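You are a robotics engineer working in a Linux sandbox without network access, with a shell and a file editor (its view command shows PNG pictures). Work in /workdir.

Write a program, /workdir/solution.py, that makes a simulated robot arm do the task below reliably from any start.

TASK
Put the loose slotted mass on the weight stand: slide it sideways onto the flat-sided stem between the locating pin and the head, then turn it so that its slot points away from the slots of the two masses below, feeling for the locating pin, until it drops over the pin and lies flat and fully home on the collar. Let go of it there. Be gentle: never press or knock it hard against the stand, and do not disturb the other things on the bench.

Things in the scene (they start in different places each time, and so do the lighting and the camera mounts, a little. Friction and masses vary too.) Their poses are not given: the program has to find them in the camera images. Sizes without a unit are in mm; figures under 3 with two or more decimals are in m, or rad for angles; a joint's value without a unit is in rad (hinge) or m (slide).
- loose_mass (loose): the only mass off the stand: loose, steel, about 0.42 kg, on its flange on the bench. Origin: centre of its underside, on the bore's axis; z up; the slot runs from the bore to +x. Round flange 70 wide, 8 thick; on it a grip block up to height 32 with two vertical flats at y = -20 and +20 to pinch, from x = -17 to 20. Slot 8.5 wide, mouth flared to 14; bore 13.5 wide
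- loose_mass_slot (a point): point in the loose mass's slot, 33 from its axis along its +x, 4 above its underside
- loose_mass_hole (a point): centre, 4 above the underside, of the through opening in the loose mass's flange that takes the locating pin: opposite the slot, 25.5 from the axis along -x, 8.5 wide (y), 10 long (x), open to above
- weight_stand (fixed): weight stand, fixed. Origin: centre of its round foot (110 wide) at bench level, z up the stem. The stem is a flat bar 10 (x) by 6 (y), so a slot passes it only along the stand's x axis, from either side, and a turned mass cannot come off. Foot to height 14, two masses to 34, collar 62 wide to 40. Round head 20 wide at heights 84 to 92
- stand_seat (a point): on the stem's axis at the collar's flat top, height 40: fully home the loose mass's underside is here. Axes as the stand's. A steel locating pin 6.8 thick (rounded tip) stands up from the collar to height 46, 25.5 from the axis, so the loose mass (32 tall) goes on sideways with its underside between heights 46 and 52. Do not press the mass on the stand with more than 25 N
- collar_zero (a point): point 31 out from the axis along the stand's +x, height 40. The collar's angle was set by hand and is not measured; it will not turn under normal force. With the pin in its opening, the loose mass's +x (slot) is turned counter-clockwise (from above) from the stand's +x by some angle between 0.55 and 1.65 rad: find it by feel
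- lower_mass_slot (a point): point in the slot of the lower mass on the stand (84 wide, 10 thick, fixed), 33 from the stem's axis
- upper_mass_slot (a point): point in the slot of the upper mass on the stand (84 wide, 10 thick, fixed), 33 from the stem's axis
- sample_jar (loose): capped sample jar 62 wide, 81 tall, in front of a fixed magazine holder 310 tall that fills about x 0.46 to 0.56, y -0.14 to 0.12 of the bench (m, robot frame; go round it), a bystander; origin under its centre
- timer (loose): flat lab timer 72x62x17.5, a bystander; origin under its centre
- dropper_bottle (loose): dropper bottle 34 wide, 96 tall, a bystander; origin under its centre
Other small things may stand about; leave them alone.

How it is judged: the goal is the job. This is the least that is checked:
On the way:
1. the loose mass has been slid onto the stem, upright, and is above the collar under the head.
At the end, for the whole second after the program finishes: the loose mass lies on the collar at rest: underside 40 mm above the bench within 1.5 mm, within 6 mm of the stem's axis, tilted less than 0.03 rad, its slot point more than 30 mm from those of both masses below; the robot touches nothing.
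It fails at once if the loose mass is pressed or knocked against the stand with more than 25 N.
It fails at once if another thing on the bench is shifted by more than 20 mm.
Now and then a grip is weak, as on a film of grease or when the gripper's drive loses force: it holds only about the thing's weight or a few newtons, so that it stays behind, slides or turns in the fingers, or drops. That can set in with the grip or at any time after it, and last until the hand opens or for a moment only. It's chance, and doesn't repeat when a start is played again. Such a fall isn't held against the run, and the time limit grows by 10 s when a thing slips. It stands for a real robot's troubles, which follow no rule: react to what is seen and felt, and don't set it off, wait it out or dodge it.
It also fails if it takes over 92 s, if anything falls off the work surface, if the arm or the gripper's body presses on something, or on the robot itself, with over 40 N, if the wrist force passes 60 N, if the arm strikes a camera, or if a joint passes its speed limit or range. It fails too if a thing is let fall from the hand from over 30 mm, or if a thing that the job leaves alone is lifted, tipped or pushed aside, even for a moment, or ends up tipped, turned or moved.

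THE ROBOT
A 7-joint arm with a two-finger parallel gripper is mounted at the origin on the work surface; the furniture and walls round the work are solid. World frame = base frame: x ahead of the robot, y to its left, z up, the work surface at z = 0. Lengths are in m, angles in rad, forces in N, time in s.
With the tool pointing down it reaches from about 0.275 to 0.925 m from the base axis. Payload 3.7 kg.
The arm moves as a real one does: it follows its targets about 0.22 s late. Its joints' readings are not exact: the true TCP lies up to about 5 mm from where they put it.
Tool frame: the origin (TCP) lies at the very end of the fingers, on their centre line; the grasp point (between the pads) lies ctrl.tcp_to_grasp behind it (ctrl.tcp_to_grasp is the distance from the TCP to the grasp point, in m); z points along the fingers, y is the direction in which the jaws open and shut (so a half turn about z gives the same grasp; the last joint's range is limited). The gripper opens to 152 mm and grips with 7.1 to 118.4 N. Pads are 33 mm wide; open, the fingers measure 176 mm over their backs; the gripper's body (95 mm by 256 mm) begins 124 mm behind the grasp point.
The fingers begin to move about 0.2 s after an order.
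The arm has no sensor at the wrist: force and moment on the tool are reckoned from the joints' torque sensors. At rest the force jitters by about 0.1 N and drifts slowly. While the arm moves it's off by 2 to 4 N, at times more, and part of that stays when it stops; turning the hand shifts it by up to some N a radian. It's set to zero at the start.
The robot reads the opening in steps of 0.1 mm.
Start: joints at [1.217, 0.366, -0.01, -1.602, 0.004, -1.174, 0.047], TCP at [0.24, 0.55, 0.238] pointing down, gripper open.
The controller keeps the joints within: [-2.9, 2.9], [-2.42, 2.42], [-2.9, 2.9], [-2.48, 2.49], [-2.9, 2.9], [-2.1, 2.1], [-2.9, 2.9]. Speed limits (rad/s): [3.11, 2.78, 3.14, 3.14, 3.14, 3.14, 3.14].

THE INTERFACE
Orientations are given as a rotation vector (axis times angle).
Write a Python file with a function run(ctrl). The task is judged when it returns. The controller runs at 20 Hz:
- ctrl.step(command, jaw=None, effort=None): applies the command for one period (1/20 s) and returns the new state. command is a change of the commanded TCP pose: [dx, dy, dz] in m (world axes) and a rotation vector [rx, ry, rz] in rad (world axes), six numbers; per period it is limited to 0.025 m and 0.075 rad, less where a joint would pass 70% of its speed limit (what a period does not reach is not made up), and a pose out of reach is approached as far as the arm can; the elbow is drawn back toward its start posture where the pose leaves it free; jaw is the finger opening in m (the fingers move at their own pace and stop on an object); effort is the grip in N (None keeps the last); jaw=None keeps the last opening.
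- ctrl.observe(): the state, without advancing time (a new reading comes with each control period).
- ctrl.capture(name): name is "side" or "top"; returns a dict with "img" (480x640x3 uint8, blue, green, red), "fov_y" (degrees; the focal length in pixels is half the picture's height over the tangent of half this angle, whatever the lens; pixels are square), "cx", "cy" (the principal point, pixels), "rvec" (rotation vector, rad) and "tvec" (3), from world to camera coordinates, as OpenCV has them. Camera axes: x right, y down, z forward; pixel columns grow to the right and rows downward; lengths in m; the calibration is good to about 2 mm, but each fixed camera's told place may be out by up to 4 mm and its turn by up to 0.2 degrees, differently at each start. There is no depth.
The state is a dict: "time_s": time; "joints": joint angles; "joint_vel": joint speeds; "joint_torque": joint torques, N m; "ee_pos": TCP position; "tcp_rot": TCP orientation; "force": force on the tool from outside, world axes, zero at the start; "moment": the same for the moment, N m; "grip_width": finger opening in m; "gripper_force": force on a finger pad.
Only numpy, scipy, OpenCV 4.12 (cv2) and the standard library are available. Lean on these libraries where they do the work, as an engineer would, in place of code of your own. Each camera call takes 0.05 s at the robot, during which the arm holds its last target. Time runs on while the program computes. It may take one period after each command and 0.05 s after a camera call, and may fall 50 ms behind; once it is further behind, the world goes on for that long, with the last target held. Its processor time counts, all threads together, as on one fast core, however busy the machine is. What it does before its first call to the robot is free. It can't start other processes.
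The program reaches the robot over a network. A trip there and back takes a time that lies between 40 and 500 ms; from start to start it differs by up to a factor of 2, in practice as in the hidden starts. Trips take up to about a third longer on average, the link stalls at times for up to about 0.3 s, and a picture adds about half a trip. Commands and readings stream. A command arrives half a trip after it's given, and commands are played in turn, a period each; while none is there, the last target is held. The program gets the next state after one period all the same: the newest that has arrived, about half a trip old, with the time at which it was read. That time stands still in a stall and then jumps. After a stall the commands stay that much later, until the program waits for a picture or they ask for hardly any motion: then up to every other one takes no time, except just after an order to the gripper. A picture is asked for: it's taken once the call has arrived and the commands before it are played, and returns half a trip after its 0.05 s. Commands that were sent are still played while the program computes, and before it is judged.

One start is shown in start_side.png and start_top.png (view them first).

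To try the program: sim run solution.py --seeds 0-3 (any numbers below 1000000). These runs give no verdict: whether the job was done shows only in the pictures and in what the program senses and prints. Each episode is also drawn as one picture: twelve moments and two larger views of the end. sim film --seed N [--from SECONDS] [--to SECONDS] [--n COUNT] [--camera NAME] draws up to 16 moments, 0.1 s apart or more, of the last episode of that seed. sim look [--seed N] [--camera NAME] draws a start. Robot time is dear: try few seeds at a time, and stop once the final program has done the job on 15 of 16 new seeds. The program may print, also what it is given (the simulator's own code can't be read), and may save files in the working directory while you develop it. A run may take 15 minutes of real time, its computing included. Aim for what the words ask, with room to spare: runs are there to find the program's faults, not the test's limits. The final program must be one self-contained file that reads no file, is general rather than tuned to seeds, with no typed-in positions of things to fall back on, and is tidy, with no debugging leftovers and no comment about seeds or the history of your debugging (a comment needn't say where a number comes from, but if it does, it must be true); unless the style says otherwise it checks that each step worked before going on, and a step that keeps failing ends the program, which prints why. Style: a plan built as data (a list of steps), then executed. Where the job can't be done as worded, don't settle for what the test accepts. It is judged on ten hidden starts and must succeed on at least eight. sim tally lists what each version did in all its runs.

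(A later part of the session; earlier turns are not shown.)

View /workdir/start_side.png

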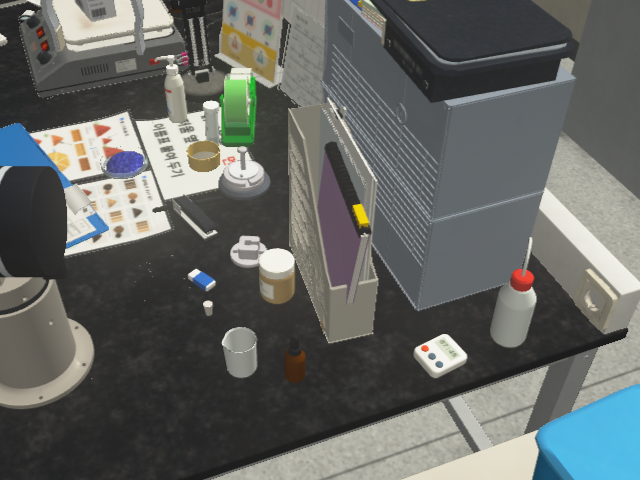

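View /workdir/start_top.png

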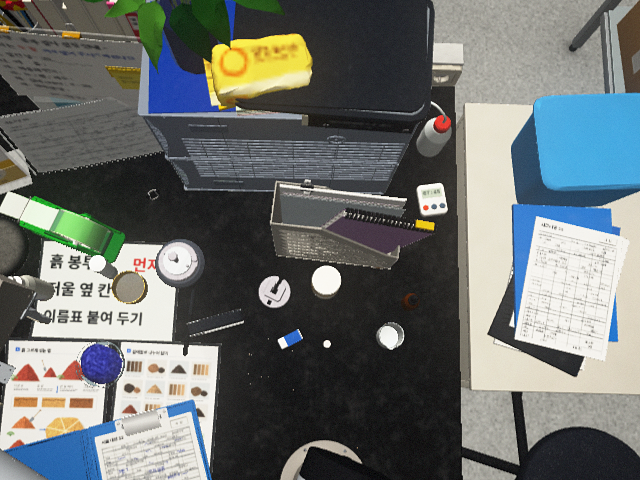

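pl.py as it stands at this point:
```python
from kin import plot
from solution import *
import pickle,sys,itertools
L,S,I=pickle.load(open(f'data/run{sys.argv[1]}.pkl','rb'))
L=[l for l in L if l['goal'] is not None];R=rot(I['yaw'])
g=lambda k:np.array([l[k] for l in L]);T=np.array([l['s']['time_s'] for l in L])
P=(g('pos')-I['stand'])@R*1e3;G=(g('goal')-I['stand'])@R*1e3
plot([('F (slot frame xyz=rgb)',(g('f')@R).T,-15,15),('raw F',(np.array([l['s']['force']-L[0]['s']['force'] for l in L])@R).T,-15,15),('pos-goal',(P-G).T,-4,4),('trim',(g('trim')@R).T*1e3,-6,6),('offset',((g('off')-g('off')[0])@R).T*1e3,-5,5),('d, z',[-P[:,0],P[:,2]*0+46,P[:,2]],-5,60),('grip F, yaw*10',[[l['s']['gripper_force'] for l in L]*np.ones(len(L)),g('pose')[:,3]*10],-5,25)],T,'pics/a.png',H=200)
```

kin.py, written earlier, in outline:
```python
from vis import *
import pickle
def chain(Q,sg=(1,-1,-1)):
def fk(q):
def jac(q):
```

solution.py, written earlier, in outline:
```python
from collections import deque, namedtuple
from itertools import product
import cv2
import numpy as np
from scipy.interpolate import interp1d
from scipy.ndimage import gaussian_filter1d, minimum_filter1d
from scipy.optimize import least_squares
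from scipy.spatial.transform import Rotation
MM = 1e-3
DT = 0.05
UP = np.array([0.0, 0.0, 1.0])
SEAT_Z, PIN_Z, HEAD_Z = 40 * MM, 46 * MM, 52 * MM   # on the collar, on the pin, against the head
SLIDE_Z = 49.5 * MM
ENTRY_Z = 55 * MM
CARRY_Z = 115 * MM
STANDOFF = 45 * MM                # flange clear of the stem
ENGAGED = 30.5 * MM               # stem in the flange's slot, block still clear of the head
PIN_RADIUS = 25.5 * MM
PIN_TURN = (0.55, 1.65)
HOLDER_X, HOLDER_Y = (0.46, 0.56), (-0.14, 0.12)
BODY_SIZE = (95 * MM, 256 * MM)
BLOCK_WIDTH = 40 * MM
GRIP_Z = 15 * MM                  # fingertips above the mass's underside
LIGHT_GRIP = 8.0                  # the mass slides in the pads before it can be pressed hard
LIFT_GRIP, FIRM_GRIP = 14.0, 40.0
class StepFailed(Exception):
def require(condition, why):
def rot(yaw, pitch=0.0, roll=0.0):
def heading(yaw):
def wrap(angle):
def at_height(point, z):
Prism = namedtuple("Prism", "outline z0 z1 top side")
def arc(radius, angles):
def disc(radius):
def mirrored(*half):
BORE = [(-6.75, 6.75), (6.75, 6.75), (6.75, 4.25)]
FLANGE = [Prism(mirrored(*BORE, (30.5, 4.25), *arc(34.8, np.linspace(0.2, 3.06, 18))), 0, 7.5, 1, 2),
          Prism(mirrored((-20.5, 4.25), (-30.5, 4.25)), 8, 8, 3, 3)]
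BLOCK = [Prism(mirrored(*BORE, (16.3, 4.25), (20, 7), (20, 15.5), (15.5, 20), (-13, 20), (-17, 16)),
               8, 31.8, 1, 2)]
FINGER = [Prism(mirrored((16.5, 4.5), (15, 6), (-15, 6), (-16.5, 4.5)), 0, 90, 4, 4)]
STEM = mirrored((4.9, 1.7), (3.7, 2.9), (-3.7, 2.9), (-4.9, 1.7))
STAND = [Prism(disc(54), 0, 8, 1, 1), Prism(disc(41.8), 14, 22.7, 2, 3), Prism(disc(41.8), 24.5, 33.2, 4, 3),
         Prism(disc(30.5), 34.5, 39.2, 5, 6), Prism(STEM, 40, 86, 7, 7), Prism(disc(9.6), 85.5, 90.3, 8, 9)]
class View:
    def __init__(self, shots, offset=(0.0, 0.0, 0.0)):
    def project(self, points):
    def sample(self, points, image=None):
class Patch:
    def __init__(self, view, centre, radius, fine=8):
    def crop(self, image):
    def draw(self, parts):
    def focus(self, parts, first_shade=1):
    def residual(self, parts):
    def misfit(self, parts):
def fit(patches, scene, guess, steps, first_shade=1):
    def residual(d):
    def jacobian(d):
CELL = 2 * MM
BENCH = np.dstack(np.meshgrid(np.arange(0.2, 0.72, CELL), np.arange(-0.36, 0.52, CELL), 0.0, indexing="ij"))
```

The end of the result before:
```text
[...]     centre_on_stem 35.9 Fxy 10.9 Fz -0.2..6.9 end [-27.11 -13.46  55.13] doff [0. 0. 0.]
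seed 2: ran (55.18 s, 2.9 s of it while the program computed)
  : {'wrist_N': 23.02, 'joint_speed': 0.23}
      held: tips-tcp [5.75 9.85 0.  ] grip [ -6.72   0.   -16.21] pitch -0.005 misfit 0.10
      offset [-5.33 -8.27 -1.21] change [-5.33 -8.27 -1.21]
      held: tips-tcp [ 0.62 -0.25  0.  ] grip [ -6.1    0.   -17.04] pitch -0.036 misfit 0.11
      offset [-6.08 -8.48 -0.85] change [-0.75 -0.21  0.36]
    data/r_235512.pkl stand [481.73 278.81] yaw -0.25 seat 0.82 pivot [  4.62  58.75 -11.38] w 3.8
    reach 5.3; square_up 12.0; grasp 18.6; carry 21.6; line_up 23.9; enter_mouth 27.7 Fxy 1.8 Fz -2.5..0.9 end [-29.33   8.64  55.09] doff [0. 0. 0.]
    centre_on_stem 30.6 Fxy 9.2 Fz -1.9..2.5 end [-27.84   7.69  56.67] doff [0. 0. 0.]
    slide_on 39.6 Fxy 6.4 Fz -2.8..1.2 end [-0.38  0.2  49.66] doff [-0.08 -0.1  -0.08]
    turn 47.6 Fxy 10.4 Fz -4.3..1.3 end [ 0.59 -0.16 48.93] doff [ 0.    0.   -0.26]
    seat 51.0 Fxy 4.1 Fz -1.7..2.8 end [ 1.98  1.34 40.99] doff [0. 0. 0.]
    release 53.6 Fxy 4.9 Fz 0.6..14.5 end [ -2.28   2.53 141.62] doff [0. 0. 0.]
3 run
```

```bash
cd /workdir; python3 pl.py 1; cp pics/a.png pics/c.png; python3 pl.py 2; cat > hv.py <<'E'
from solution import *
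import solution,pickle,sys
np.set_printoptions(suppress=True,precision=2,linewidth=200)
o=[];mis=Patch.misfit
def m(s,parts):
    im=s.image.copy();im[s.mask]+=s.residual(parts);o.append(cv2.resize(np.vstack([s.image,im]),(310,620),interpolation=cv2.INTER_CUBIC));return mis(s,parts)
Patch.misfit=m;O=[]
for n in sys.argv[1:]:
    L,S,I=pickle.load(open(f'data/run{n}.pkl','rb'));bg=View(S[1][2]);vis=beside_holder(bg,find_holder_corner(bg))
    for t,c,sh,s in S:
        if t in('line_up','centre_on_stem'):
            v=View(sh,I['offsets']['side']);v.visible=vis;R=Rotation.from_rotvec(s['tcp_rot']).as_matrix()
            r=fit_held_mass(v,bg,s['ee_pos'],np.arctan2(R[1,0],R[0,0]));print(n,t,(r[0]-s['ee_pos'])*1e3,r[1]*1e3,np.array(r[2:]));O.append(o[-1])
O+=[O[0]*0]*(-len(O)%6)
cv2.imwrite('pics/b.png',np.vstack([np.hstack(O[i:i+6]) for i in range(0,len(O),6)]).clip(0,255).astype('u1'))
E
python3 hv.py 0 1 2
```

View /workdir/pics/a.png

View /workdir/pics/b.png

View /workdir/pics/c.png

```text
0 line_up [ 6.88 12.88  0.  ] [ -4.53   0.   -24.83] [-0.03  0.09]
1 line_up [3.77 7.37 0.  ] [ -4.84   0.   -17.23] [0.01 0.21]
2 line_up [5.75 9.85 0.  ] [ -6.72   0.   -16.21] [-0.01  0.1 ]
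2 centre_on_stem [ 9.83 20.89  0.  ] [ -6.55   0.   -26.54] [-0.02  0.12]
```

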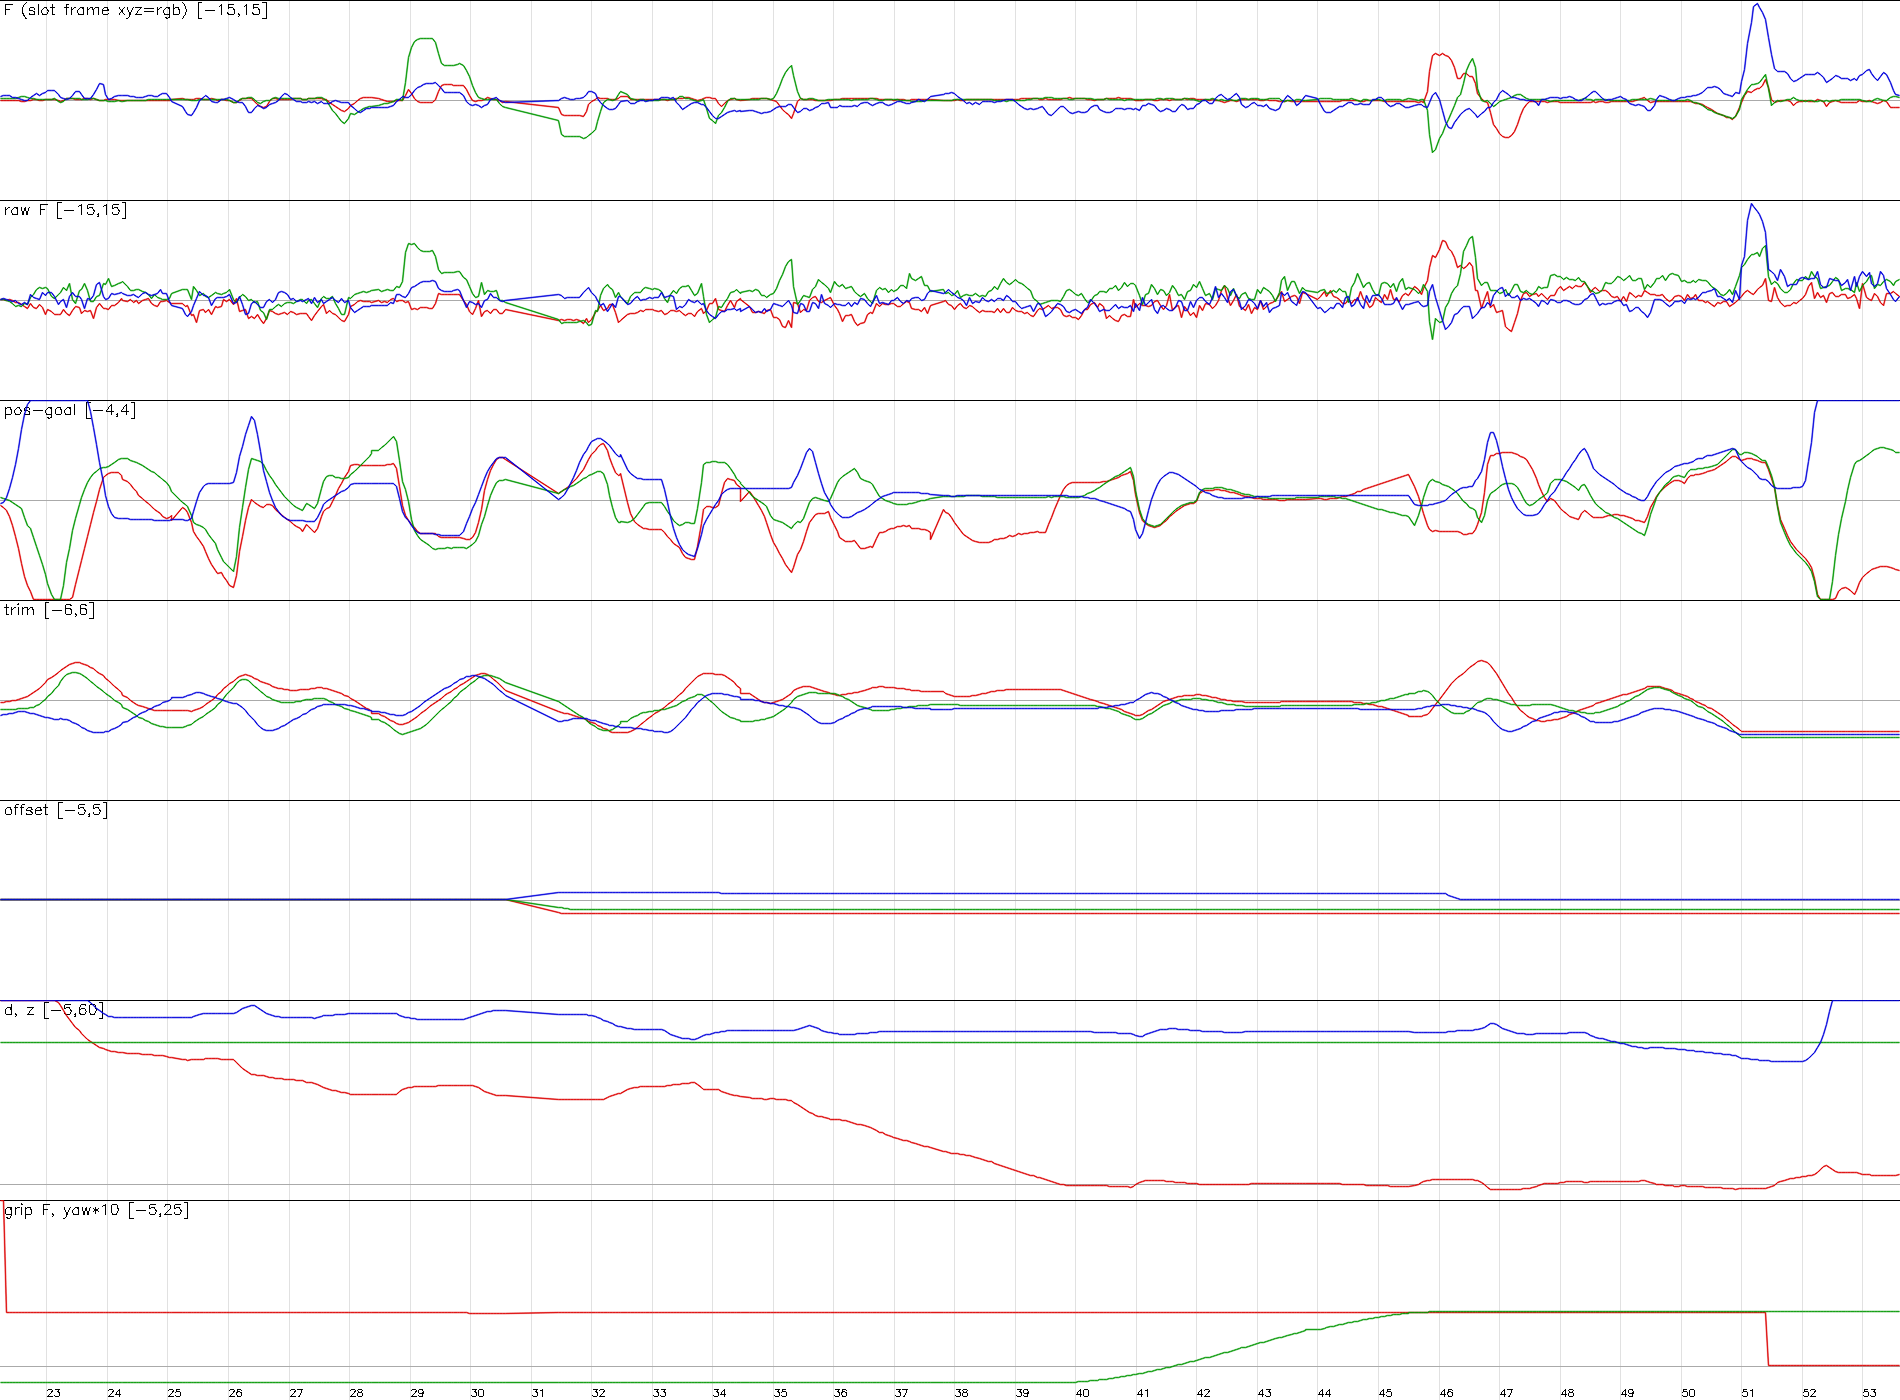

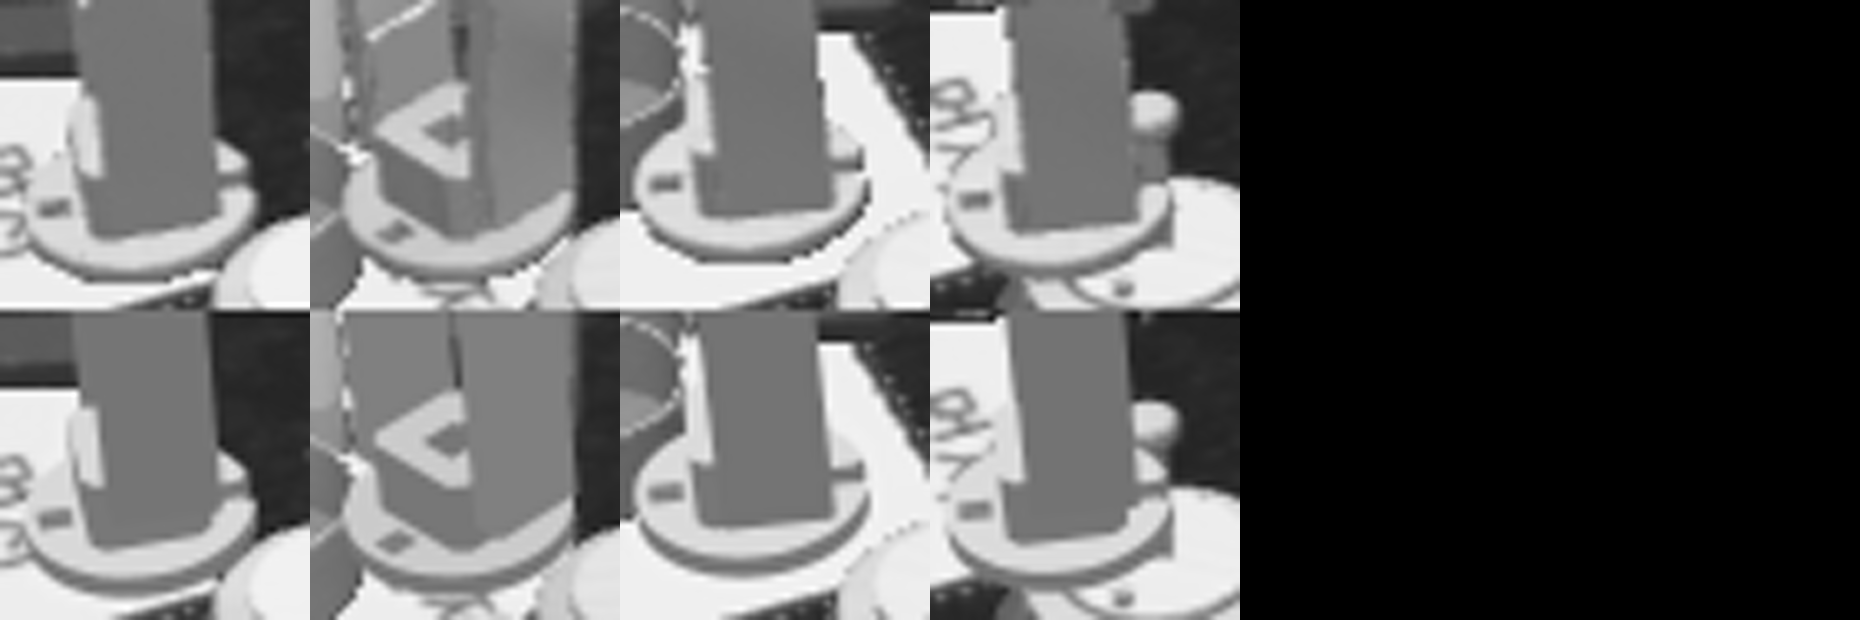

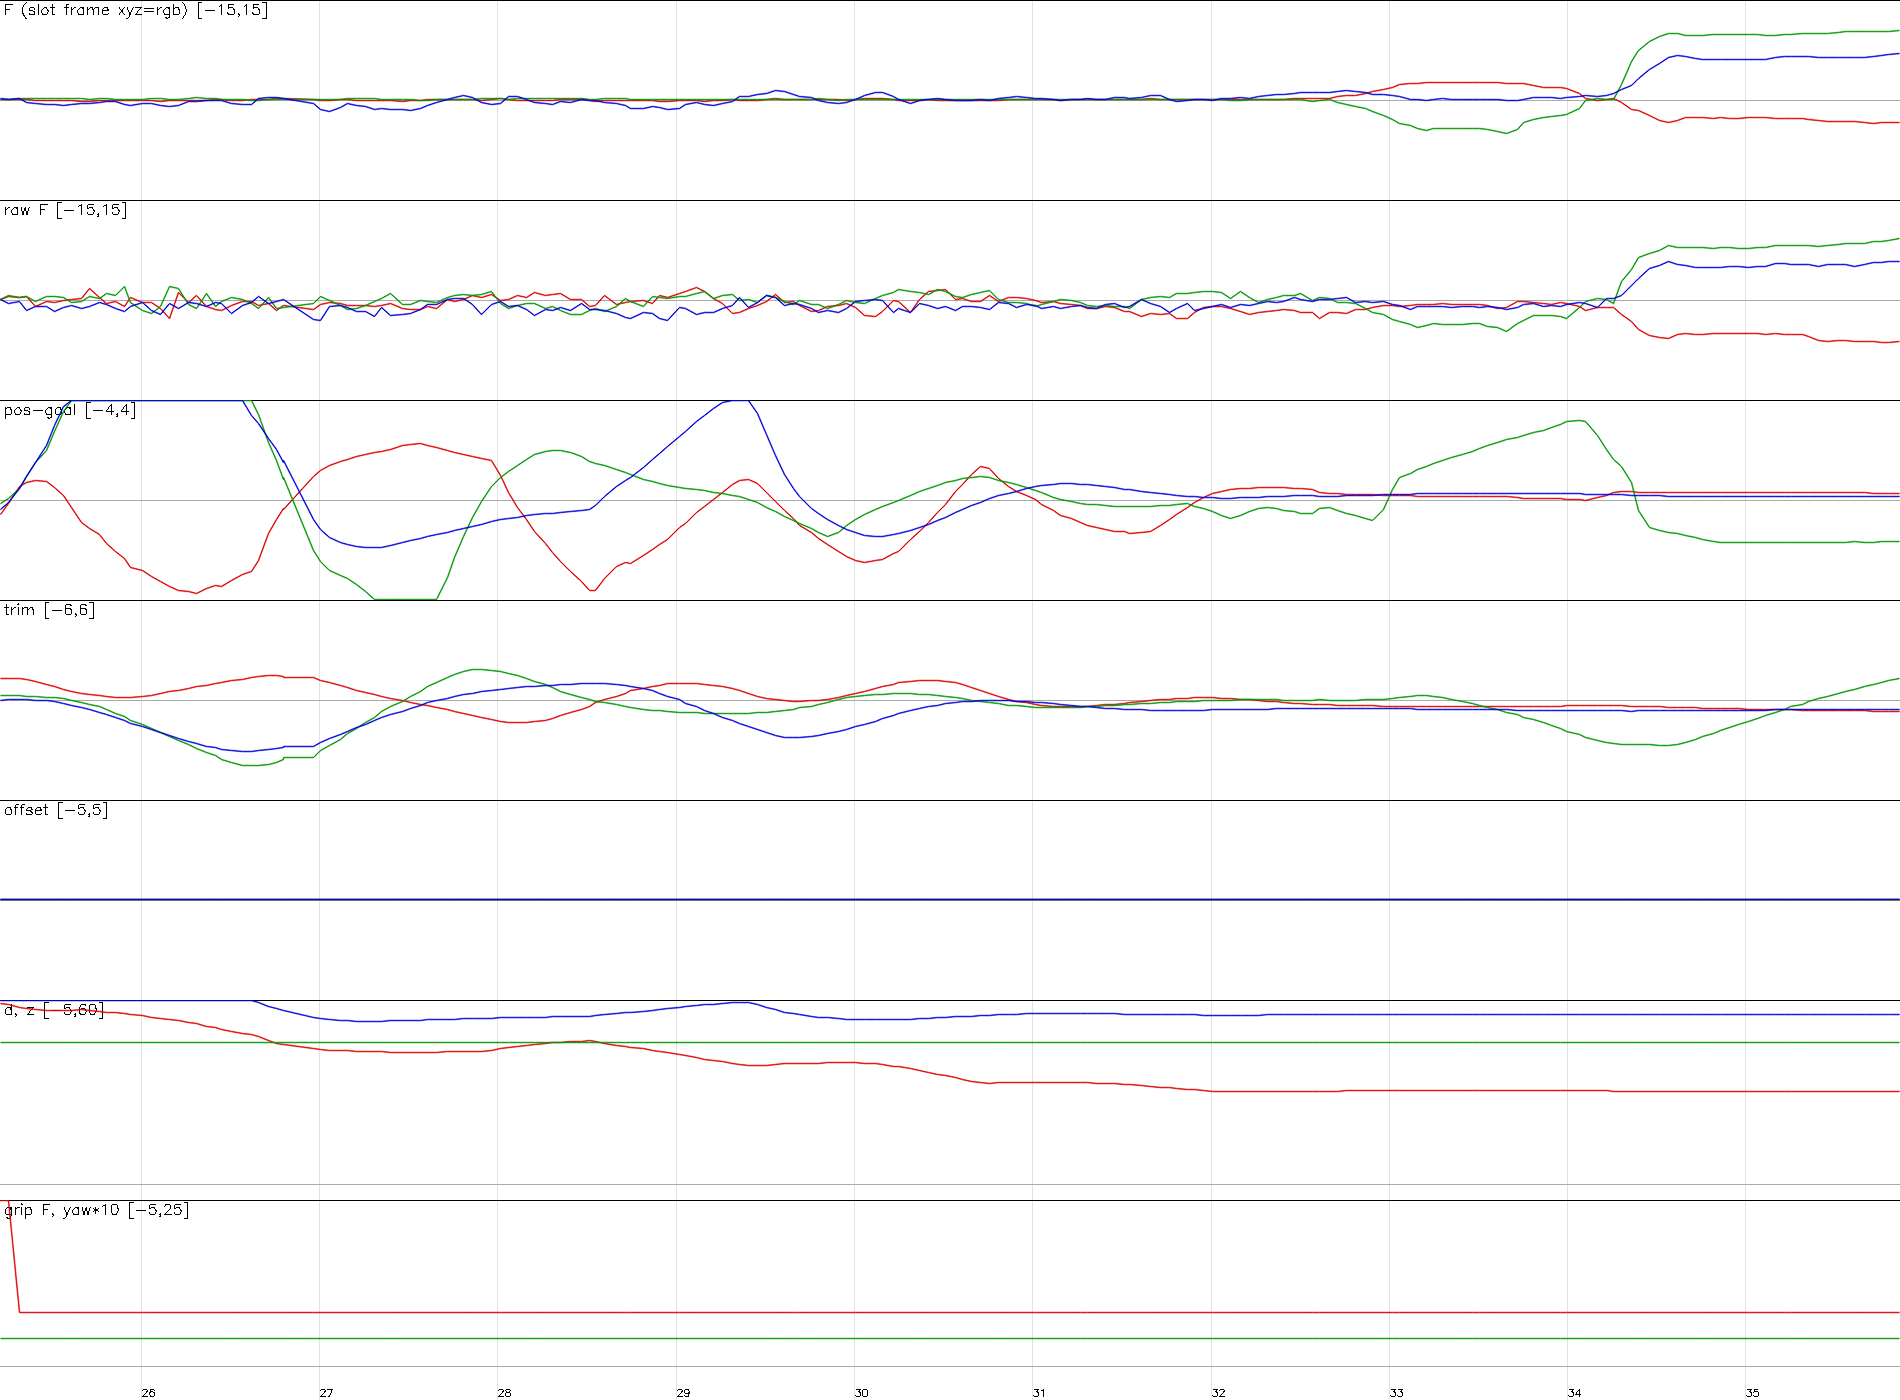

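```bash
cd /workdir; cat > arm.py <<'E'
import numpy as np,pickle
from scipy.spatial.transform import Rotation as Rot
np.set_printoptions(suppress=True,precision=2,linewidth=200)
LK=np.array([[0,0,151.71],[0,45,151.71],[0,45,275.31],[0,-34.9,275.31],[0,-34.9,218.56],[0,-25.22,218.56],[0,-25.22,205.11],[0,0,205.11]])/1e3
Q0=np.array([1.217,.366,-.01,-1.602,.004,-1.174,.047]);SG=[1,1,1,-1,1,-1,1]
def fkj(q):
    R=np.eye(3);p=LK[0];A=[];O=[]
    for i in range(7):
        c,s=np.cos(q[i]),np.sin(q[i])*SG[i];A.append(R[:,1 if i%2 else 2]*SG[i]);O.append(p)
        R=R@(np.array([[c,0,s],[0,1,0],[-s,0,c]]) if i%2 else np.array([[c,-s,0],[s,c,0],[0,0,1]]));p=p+R@LK[i+1]
    A=np.array(A);return p,R*[-1,-1,1],np.c_[np.cross(A,p-np.array(O)),A].T
def ik(q,pose,k,W=np.ones(7)):
    Rt=Rot.from_euler('ZYX',[pose[3],0,np.pi]).as_matrix()
    for it in range(2):
        p,R,J=fkj(q);Ji=np.linalg.pinv(J);D=Rt@R.T
        d=Ji@np.r_[pose[:3]-p,(D[2,1]-D[1,2])/2,(D[0,2]-D[2,0])/2,(D[1,0]-D[0,1])/2]
        if it==0:d+=k*(np.eye(7)-Ji@J)@(W*(Q0-q))
        q=q+d
    return q
def targets(L,k,W=np.ones(7)):
    q=Q0;o=[]
    for l in L: q=ik(q,l['pose']+[.00013,.00059,.00024,0],k,W);o.append(q)
    return np.array(o)
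if __name__=='__main__':
    from kin import plot
    L,S,I=pickle.load(open('data/run2.pkl','rb'))
    Q=np.array([l['s']['joints'] for l in L]);T=np.array([l['s']['time_s'] for l in L]);TQ=np.array([l['s']['joint_torque'] for l in L])
    best=[]
    for W in (np.ones(7),np.eye(7)[2],np.r_[np.ones(6),0]):
      for k in (.01,.015,.02,.025,.03,.04,.05):
        e=np.median(abs(targets(L,k,W)[:-6]-Q[6:])[400:],0)*1e3;best.append((e.sum(),k,tuple(W)))
    print(sorted(best)[:4]);_,k,W=min(best)
    Qt=targets(L,k,np.array(W));from scipy.signal import lfilter
    F=Qt-Qt[0]
    for _ in range(2):F=lfilter([.38],[1,-.62],F,axis=0)
    F=np.roll(F+Qt[0],3,0);E=(F-Q)*1e3;V=np.gradient(F,axis=0)*20
    m=T>23;rows=[]
    for j in range(7):
        tq=TQ[m,j]-np.mean(np.percentile(TQ[m,j],[2,98]));sc=abs(tq).max()
        rows.append((f'j{j+1} err(red) torque(green,{sc:.0f}) target vel(blue 50mrad/s)',[E[m,j],tq/sc*10,V[m,j]*200],-10,10))
    plot(rows,T[m],'pics/a.png',H=220)
E
python3 arm.py
```

View /workdir/pics/a.png

```text
[(np.float64(108.66571009780053), 0.01, (np.float64(0.0), np.float64(0.0), np.float64(1.0), np.float64(0.0), np.float64(0.0), np.float64(0.0), np.float64(0.0))), (np.float64(196.28306769518537), 0.015, (np.float64(0.0), np.float64(0.0), np.float64(1.0), np.float64(0.0), np.float64(0.0), np.float64(0.0), np.float64(0.0))), (np.float64(200.42100803597114), 0.05, (np.float64(0.0), np.float64(0.0), np.float64(1.0), np.float64(0.0), np.float64(0.0), np.float64(0.0), np.float64(0.0))), (np.float64(204.26878518581046), 0.04, (np.float64(0.0), np.float64(0.0), np.float64(1.0), np.float64(0.0), np.float64(0.0), np.float64(0.0), np.float64(0.0)))]
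```

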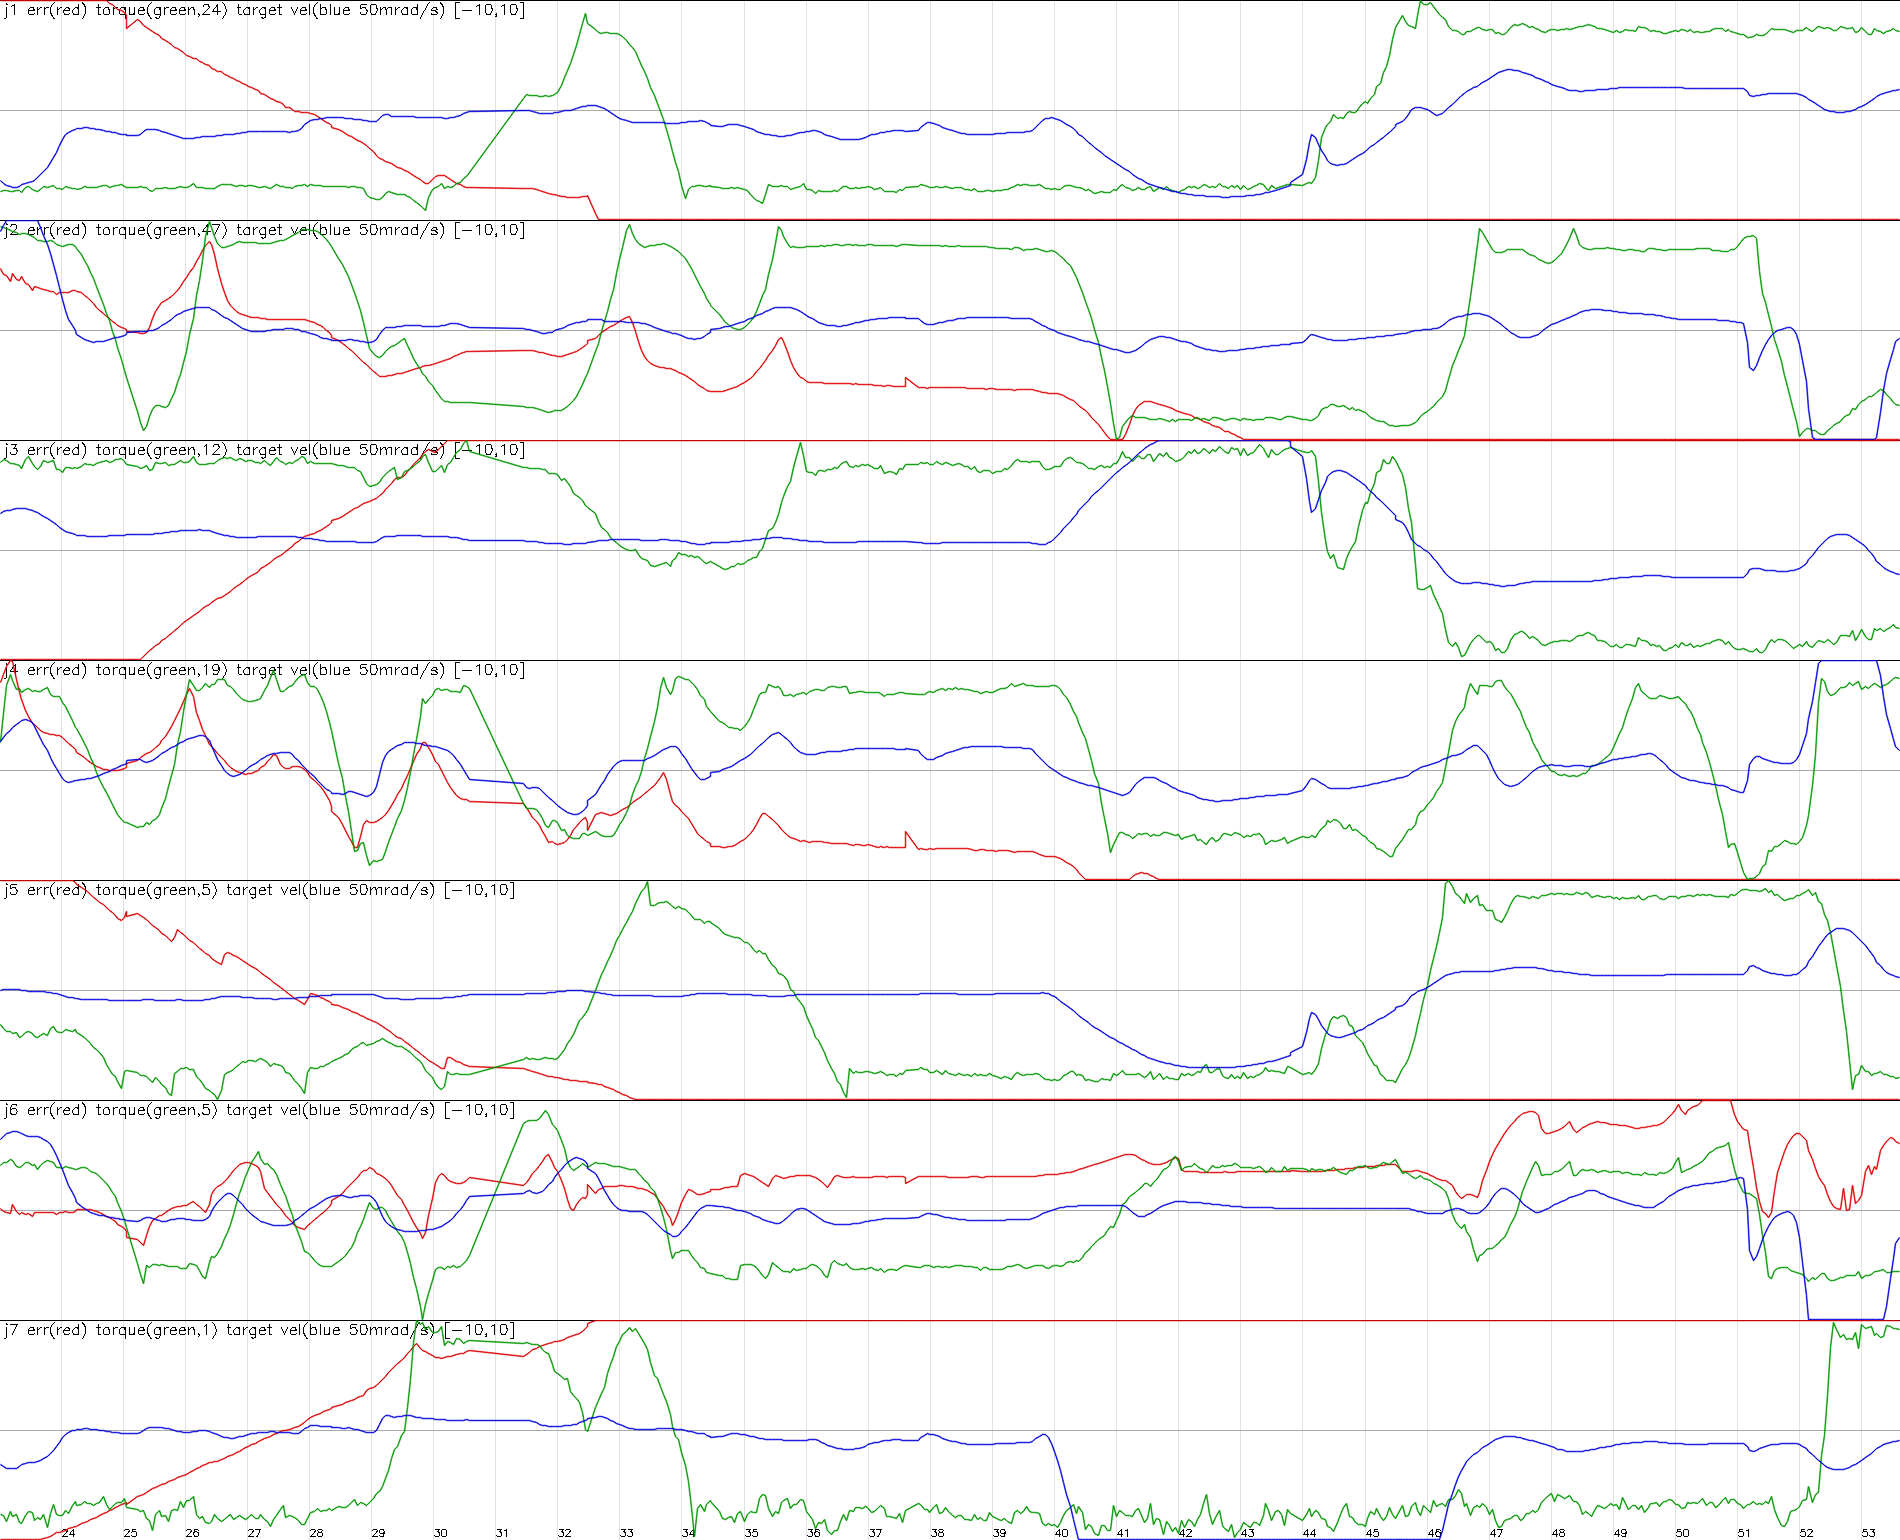

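```bash
cd /workdir; cat > id2.py <<'E'
from arm import *
from scipy.signal import lfilter
from scipy.optimize import least_squares
Ls=[pickle.load(open(f'data/run{i}.pkl','rb'))[0] for i in (1,2)]
Ls.append([dict(pose=c[:4],s=s) for t,c,s in pickle.load(open('data/e2.pkl','rb'))[0]])
A=[];b=[];rows=[[] for j in range(7)]
for L in Ls:
    Q=np.array([l['s']['joints'] for l in L]);T=np.array([l['s']['time_s'] for l in L]);TQ=np.array([l['s']['joint_torque'] for l in L])
    P=np.array([l['pose'] for l in L])+[.00013,.00059,.00024,0];F=P-P[0]
    for _ in range(2):F=lfilter([.38],[1,-.62],F,axis=0)
    F=np.roll(F+P[0],3,0);E=np.array([ik(q,f,0)-q for q,f in zip(Q,F)])
    for i in range(10,len(L)-4):
        if abs(np.diff(T[i-8:i+5])-.05).max()>.03: continue
        q=Q[i+2];n=np.linalg.svd(fkj(q)[2])[2][-1];n*=np.sign(n[2]);A.append(n*(Q0-q));b.append(n@(Q[i+4]-Q[i])/4)
        for j in range(7):
            if abs(Q[i+4,j]-Q[i,j])<1e-4 and abs(Q[i+4]-Q[i]).max()<.02: rows[j].append([E[i+4,j]-E[i,j],E[i:i+4,j].sum()*.05,TQ[i+4,j]-TQ[i,j]])
A=np.array(A);b=np.array(b);c=np.linalg.lstsq(A,b,rcond=None)[0];print(c*100,np.std(b)*1e3,np.std(A@c-b)*1e3)
for j in range(7):
    r=np.array(rows[j]);s=least_squares(lambda x:r[:,:2]@x-r[:,2],[1e3,1e3],loss='soft_l1',f_scale=.3);print(j+1,len(r),s.x,r[:,2].std(),s.fun.std())
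import cv2
im=np.full((600,900,3),255,'u1')
for x,y in zip(A.sum(1),b): cv2.circle(im,(int(450+x*500),int(300-y*5e4)),1,(0,0,255))
for x,y in zip(A[:,2],b): cv2.circle(im,(int(450+x*2000),int(300-y*5e4)),1,(255,0,0))
cv2.imwrite('pics/a.png',im)
E
python3 id2.py
```

```text
[ 0.01  1.68  3.24  3.94  0.95 -1.93 -0.01] 2.7913319393534586 0.45090381766547705
1 234 [ 4794.98 10100.29] 8.084875077218822 4.655081749181689
2 481 [ 7875.85 13711.84] 13.713396217144629 5.152277326117093
3 181 [4047.07 3237.17] 4.260977799899783 2.7724034603572316
4 442 [3050.05 4403.08] 5.75733489873218 1.9175763147682356
5 268 [1294.57 1812.91] 1.5541920803642713 0.7694733614028751
6 412 [551.14 402.22] 1.0526033056214865 0.6397711174648476
7 107 [327.04 686.37] 0.5189817391966376 0.3035802342924932
```

```bash
cd /workdir; cat > fake.py <<'E'
from arm import *
from collections import deque
KP=np.array([5500,7500,4000,3000,1200,600,300.]);FR=np.array([18,37,10,13,4.2,2.3,.8]);WN=np.array([0,1,1,1,1,1,0.])
class Fake:
    def __init__(s,q=Q0,pose=None,k=.03,lag=2):
        s.k=k;s.qt=q.copy();s.q=q.copy();s.f=[q.copy(),q.copy()];s.I=np.zeros(7);s.mv=np.zeros(7,bool);s.t=0;s.buf=deque([s.read()]*lag,maxlen=lag+1)
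        p,R,_=fkj(q);s.pose=np.r_[p,np.arctan2(R[1,0],R[0,0])]
    def read(s):
        p,R,_=fkj(s.q);return dict(time_s=s.t,ee_pos=p,tcp_rot=Rot.from_matrix(R).as_rotvec(),force=np.zeros(3),moment=np.zeros(3),joints=s.q.copy(),grip_width=.04,gripper_force=8)
    def observe(s):return s.buf[0]
    def step(s,c,**k):
        s.pose=s.pose+np.r_[c[:3],c[5]];old=s.qt;s.qt=ik(s.qt,s.pose,s.k,WN)
        for i in range(5):
            s.f[0]+=(old-s.f[0])*.12;v=(s.f[0]-s.f[1])*12;s.f[1]+=v*.01
            e=s.f[1]-s.q;s.I+=1.9*e*.01;u=KP*(e+s.I+.1*v)
            s.mv=abs(u)>FR*np.where(s.mv,1.02,1.25)
            s.q+=s.mv*(u-np.sign(u)*FR)/(.1*KP)*.01
        s.t+=.05;s.buf.append(s.read());return s.buf[0]
if __name__=='__main__':
    from kin import plot
    rows=[]
    for n in (1,2):
        L,S,I=pickle.load(open(f'data/run{n}.pkl','rb'));Q=np.array([l['s']['joints'] for l in L])
        for k in(.02,.025,.03,.035,.04):print(k,np.median(abs(targets(L,k,WN)[:-6]-Q[6:])[400:],0)*1e3)
    P=np.array([l['pose'] for l in L]);f=Fake();X=np.array([f.step(np.r_[d[:3],0,0,d[3]])['ee_pos'] for d in np.diff(P,axis=0,prepend=P[:1])])
    Y=np.array([l['s']['ee_pos'] for l in L]);D=np.roll(P[:,:3],6,0)
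    plot([('xyz'[i],[(X-D)[340:,i]*1e3,(Y-D)[340:,i]*1e3],-6,6) for i in range(3)],np.arange(340,len(L))/20,'pics/a.png',H=250)
E
python3 fake.py
```

View /workdir/pics/a.png

```text
0.02 [20.7   3.87 29.03  6.25 19.56  2.51 18.75]
0.025 [ 7.4   0.94 11.08  2.6   7.48  2.    7.5 ]
0.03 [1.23 0.83 0.63 0.89 0.59 1.73 0.89]
0.035 [6.47 1.8  7.5  2.18 5.08 1.43 4.34]
0.04 [ 9.5   2.65 12.07  3.41  8.29  1.3   6.98]
0.02 [4.51 1.94 5.78 2.12 3.89 1.65 3.41]
0.025 [1.99 0.99 1.94 1.8  1.61 1.49 1.31]
0.03 [0.52 0.99 0.43 1.11 0.73 1.31 0.54]
0.035 [0.98 1.57 1.3  1.33 1.14 1.14 1.11]
0.04 [1.55 1.76 2.   1.89 1.55 1.08 1.57]
```

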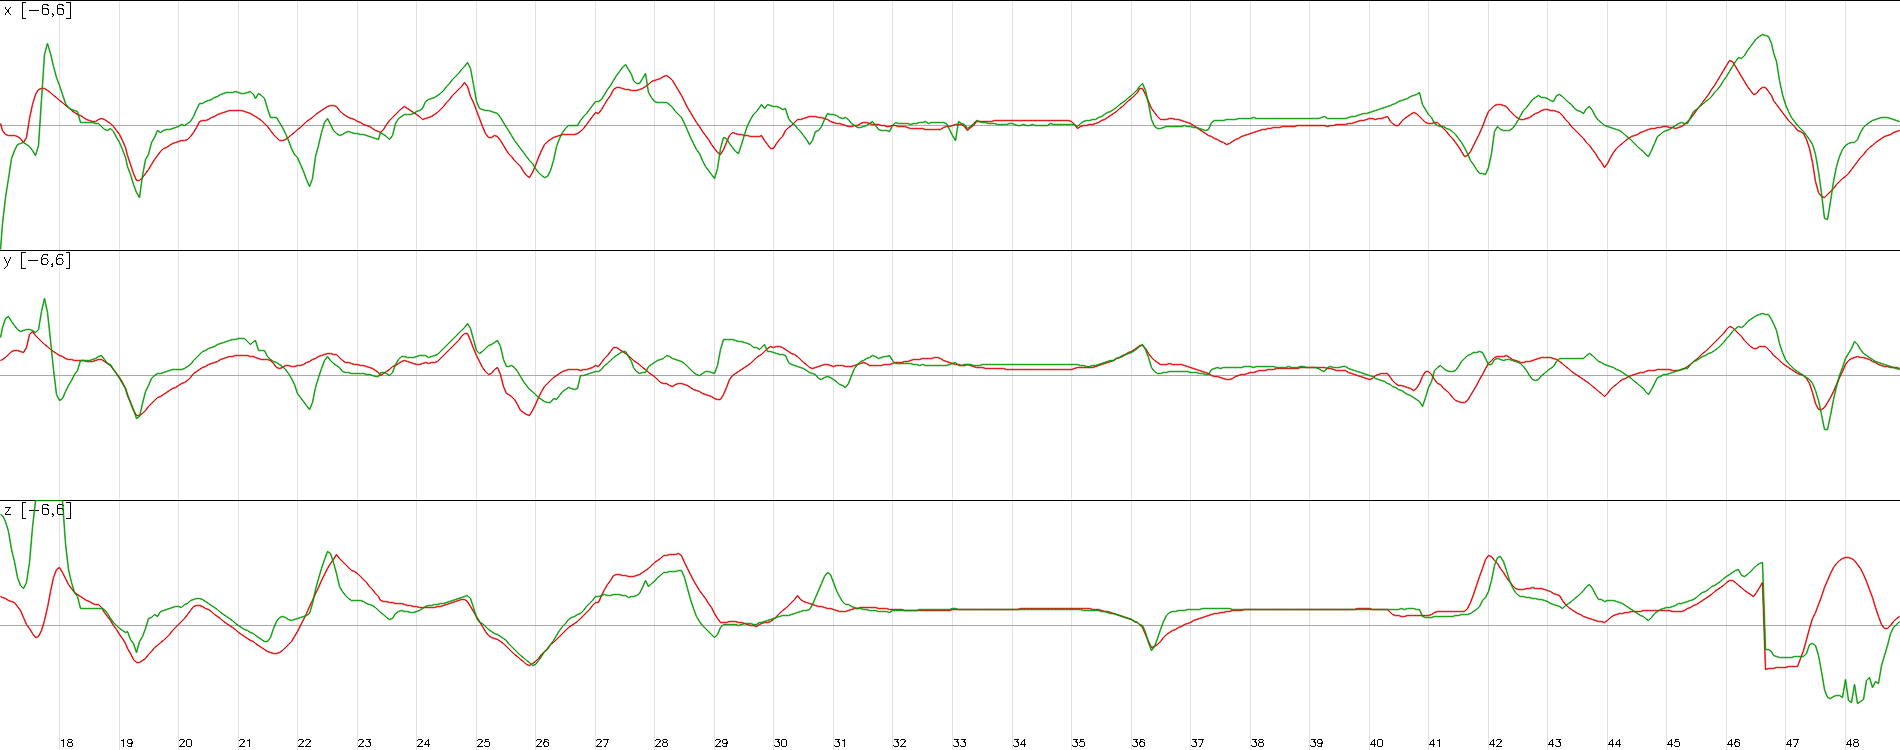

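```bash
cd /workdir; sed -i 's/s.I+=1.9\*e/s.I+=PAR[1]*e/; s/u=KP\*(e+s.I+.1\*v)/u=KP*PAR[0]*(e+s.I+PAR[3]*v)/; s/1.02,1.25/1.02,PAR[2]/; s/(.1\*KP)/(PAR[3]*KP*PAR[0])/; s/^class Fake/PAR=[1,1.9,1.25,.1]\nclass Fake/' fake.py
cat > tune.py <<'E'
from fake import *
import fake,itertools
from multiprocessing import Pool
def rep(par):
    fake.PAR[:]=par;o=[]
    for n,a,b in((1,25.5,32.5),(2,23,45.5)):
        L=pickle.load(open(f'data/run{n}.pkl','rb'))[0];T=np.array([l['s']['time_s'] for l in L])
        P=np.array([l['pose'] for l in L]);f=Fake();X=np.array([f.step(np.r_[d[:3],0,0,d[3]])['ee_pos'] for d in np.diff(P,axis=0,prepend=P[:1])])
        o.append(abs(X-np.array([l['s']['ee_pos'] for l in L]))[(T>a)&(T<b)].mean()*1e3)
    return round(np.mean(o),3),par
def ease(u):return u*u*(3-2*u)
CASES=[(.52,.272,-.2,1.2),(.5,.33,.4,1.3),(.48,.28,-.25,.8),(.55,.29,-.1,.6),(.46,.265,.2,1.2),(.54,.3,0,1.55)]
def trial(a):
    par,g,tau,vs,wt,vz=a;fake.PAR[:]=par;out=[]
    for x,y,y0,y1 in CASES:
        q=Q0
        st=np.array([x-.075,y,.095,y0])
        for u in np.minimum(1,np.arange(1,60)/30):q=ik(q,np.array([.24,.55,.238,1.16])*(1-u)+st*u,.1,WN)
        f=Fake(q);cur=f.pose.copy();goal=cur.copy();tr=deque([goal]*7,maxlen=7);trim=np.zeros(3);fl=goal[:3].copy();E=[]
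        def gl(to,T,prof):
            nonlocal cur,goal,trim;s0=goal;e=[]
            for u in prof(np.linspace(0,1,int(T*20)+2)[1:]):
                goal=s0+u*(to-s0);tr.append(goal);err=np.mean(list(tr)[:3],0)[:3]-f.observe()['ee_pos'];e.append(err)
                trim+=(g*np.clip(err,-.0025,.0025)-trim)*.05/tau;c=goal+np.r_[trim,0];f.step(np.r_[(c-cur)[:3],0,0,(c-cur)[3]]);cur=c
            return np.array(e)*1e3
        h=np.array([np.cos(y0),np.sin(y0),0,0]);c=np.array([x,y,.0645,y0])
        gl(c-h*.062,1.5,ease);e=gl(c,.062/vs,np.asarray);e=e[len(e)*2//5:];E+=[abs(e@[-h[1],h[0],0]).max(),abs(e[:,2]).max()]
        c=c.copy();c[3]=y1;e=gl(c,1.5+(y1-y0)/wt,ease);E+=[np.hypot(*e.T[:2]).max(),abs(e[:,2]).max()]
        e=gl(c-[0,0,.011,0],.011/vz,np.asarray);E+=[np.hypot(*e.T[:2]).max(),abs(e[:,2]).max()];out.append(E)
    return a[1:],np.mean(out,0),np.max(out,0)
with Pool(4) as p:
    r=sorted(p.map(rep,list(itertools.product((.5,.7,1),(2,3.5,5),(1.15,1.3),(.05,.1)))));print(r[:4]);par=r[0][1]
    for o in p.map(trial,[(par,g,t,*v) for v in((.007,.25,.003),(.01,.4,.005),(.005,.15,.002)) for g,t in((0,1),(3.6,2),(.5,.06),(.8,.1),(1.2,.3),(1.5,.7),(-.3,.3))]):print(*o)
E
time OMP_NUM_THREADS=1 python3 tune.py
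```

```text
[(np.float64(0.602), (1, 2, 1.15, 0.1)), (np.float64(0.613), (1, 2, 1.15, 0.05)), (np.float64(0.618), (1, 2, 1.3, 0.1)), (np.float64(0.621), (0.7, 3.5, 1.15, 0.1))]
(0, 1, 0.007, 0.25, 0.003) [0.   0.   2.22 1.83 2.09 2.24] [0.01 0.   2.46 2.04 2.56 2.37]
(3.6, 2, 0.007, 0.25, 0.003) [0.   0.   2.08 1.77 2.03 2.17] [0.   0.   2.25 2.38 2.32 2.32]
(0.5, 0.06, 0.007, 0.25, 0.003) [0.   0.   2.02 1.68 1.66 2.05] [0.   0.   2.19 2.01 2.28 2.2 ]
(0.8, 0.1, 0.007, 0.25, 0.003) [0.   0.   2.01 1.66 1.69 1.98] [0.   0.   2.19 2.14 2.28 2.18]
(1.2, 0.3, 0.007, 0.25, 0.003) [0.   0.   2.03 1.7  1.9  2.13] [0.01 0.   2.21 2.33 2.28 2.4 ]
(1.5, 0.7, 0.007, 0.25, 0.003) [0.   0.   2.07 1.75 1.92 2.12] [0.   0.   2.24 2.33 2.34 2.29]
(-0.3, 0.3, 0.007, 0.25, 0.003) [0.05 0.01 2.36 1.94 2.52 2.35] [0.07 0.03 2.89 2.14 2.83 2.49]
(0, 1, 0.01, 0.4, 0.005) [0.04 0.01 2.26 1.94 2.55 2.52] [0.08 0.03 2.53 2.12 2.92 2.83]
(3.6, 2, 0.01, 0.4, 0.005) [0.05 0.01 2.23 1.79 2.38 2.45] [0.1  0.01 2.41 1.98 2.6  2.78]
(0.5, 0.06, 0.01, 0.4, 0.005) [0.01 0.   2.01 1.74 2.26 2.31] [0.02 0.01 2.27 1.93 2.38 2.65]
(0.8, 0.1, 0.01, 0.4, 0.005) [0.01 0.01 1.93 1.7  2.2  2.29] [0.02 0.01 2.27 1.88 2.3  2.66]
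(1.2, 0.3, 0.01, 0.4, 0.005) [0.03 0.02 2.01 1.74 2.28 2.32] [0.04 0.03 2.36 1.92 2.35 2.64]
(1.5, 0.7, 0.01, 0.4, 0.005) [0.02 0.01 2.14 1.78 2.36 2.42] [0.02 0.01 2.31 1.98 2.58 2.77]
(-0.3, 0.3, 0.01, 0.4, 0.005) [0.18 0.07 2.28 2.04 2.73 2.58] [0.27 0.14 2.62 2.24 3.1  2.81]
(0, 1, 0.005, 0.15, 0.002) [0.   0.   2.11 1.71 1.61 1.55] [0.   0.   2.24 1.89 2.16 2.4 ]
(3.6, 2, 0.005, 0.15, 0.002) [0.   0.   2.1  1.6  1.66 1.47] [0.01 0.   2.26 1.75 2.18 2.38]
(0.5, 0.06, 0.005, 0.15, 0.002) [0.   0.   2.   1.54 1.03 1.28] [0.   0.   2.2  1.73 1.85 2.22]
(0.8, 0.1, 0.005, 0.15, 0.002) [0.   0.   2.01 1.5  1.08 1.03] [0.   0.   2.24 1.71 1.46 1.83]
(1.2, 0.3, 0.005, 0.15, 0.002) [0.   0.   2.06 1.57 1.3  1.43] [0.   0.   2.23 1.72 1.68 2.29]
(1.5, 0.7, 0.005, 0.15, 0.002) [0.   0.   2.09 1.66 1.25 1.3 ] [0.   0.   2.25 2.07 1.76 2.32]
(-0.3, 0.3, 0.005, 0.15, 0.002) [0.01 0.   2.15 1.82 2.04 1.78] [0.01 0.   2.26 2.03 2.46 2.47]

real	0m14.631s
user	0m53.263s
sys	0m0.248s
```

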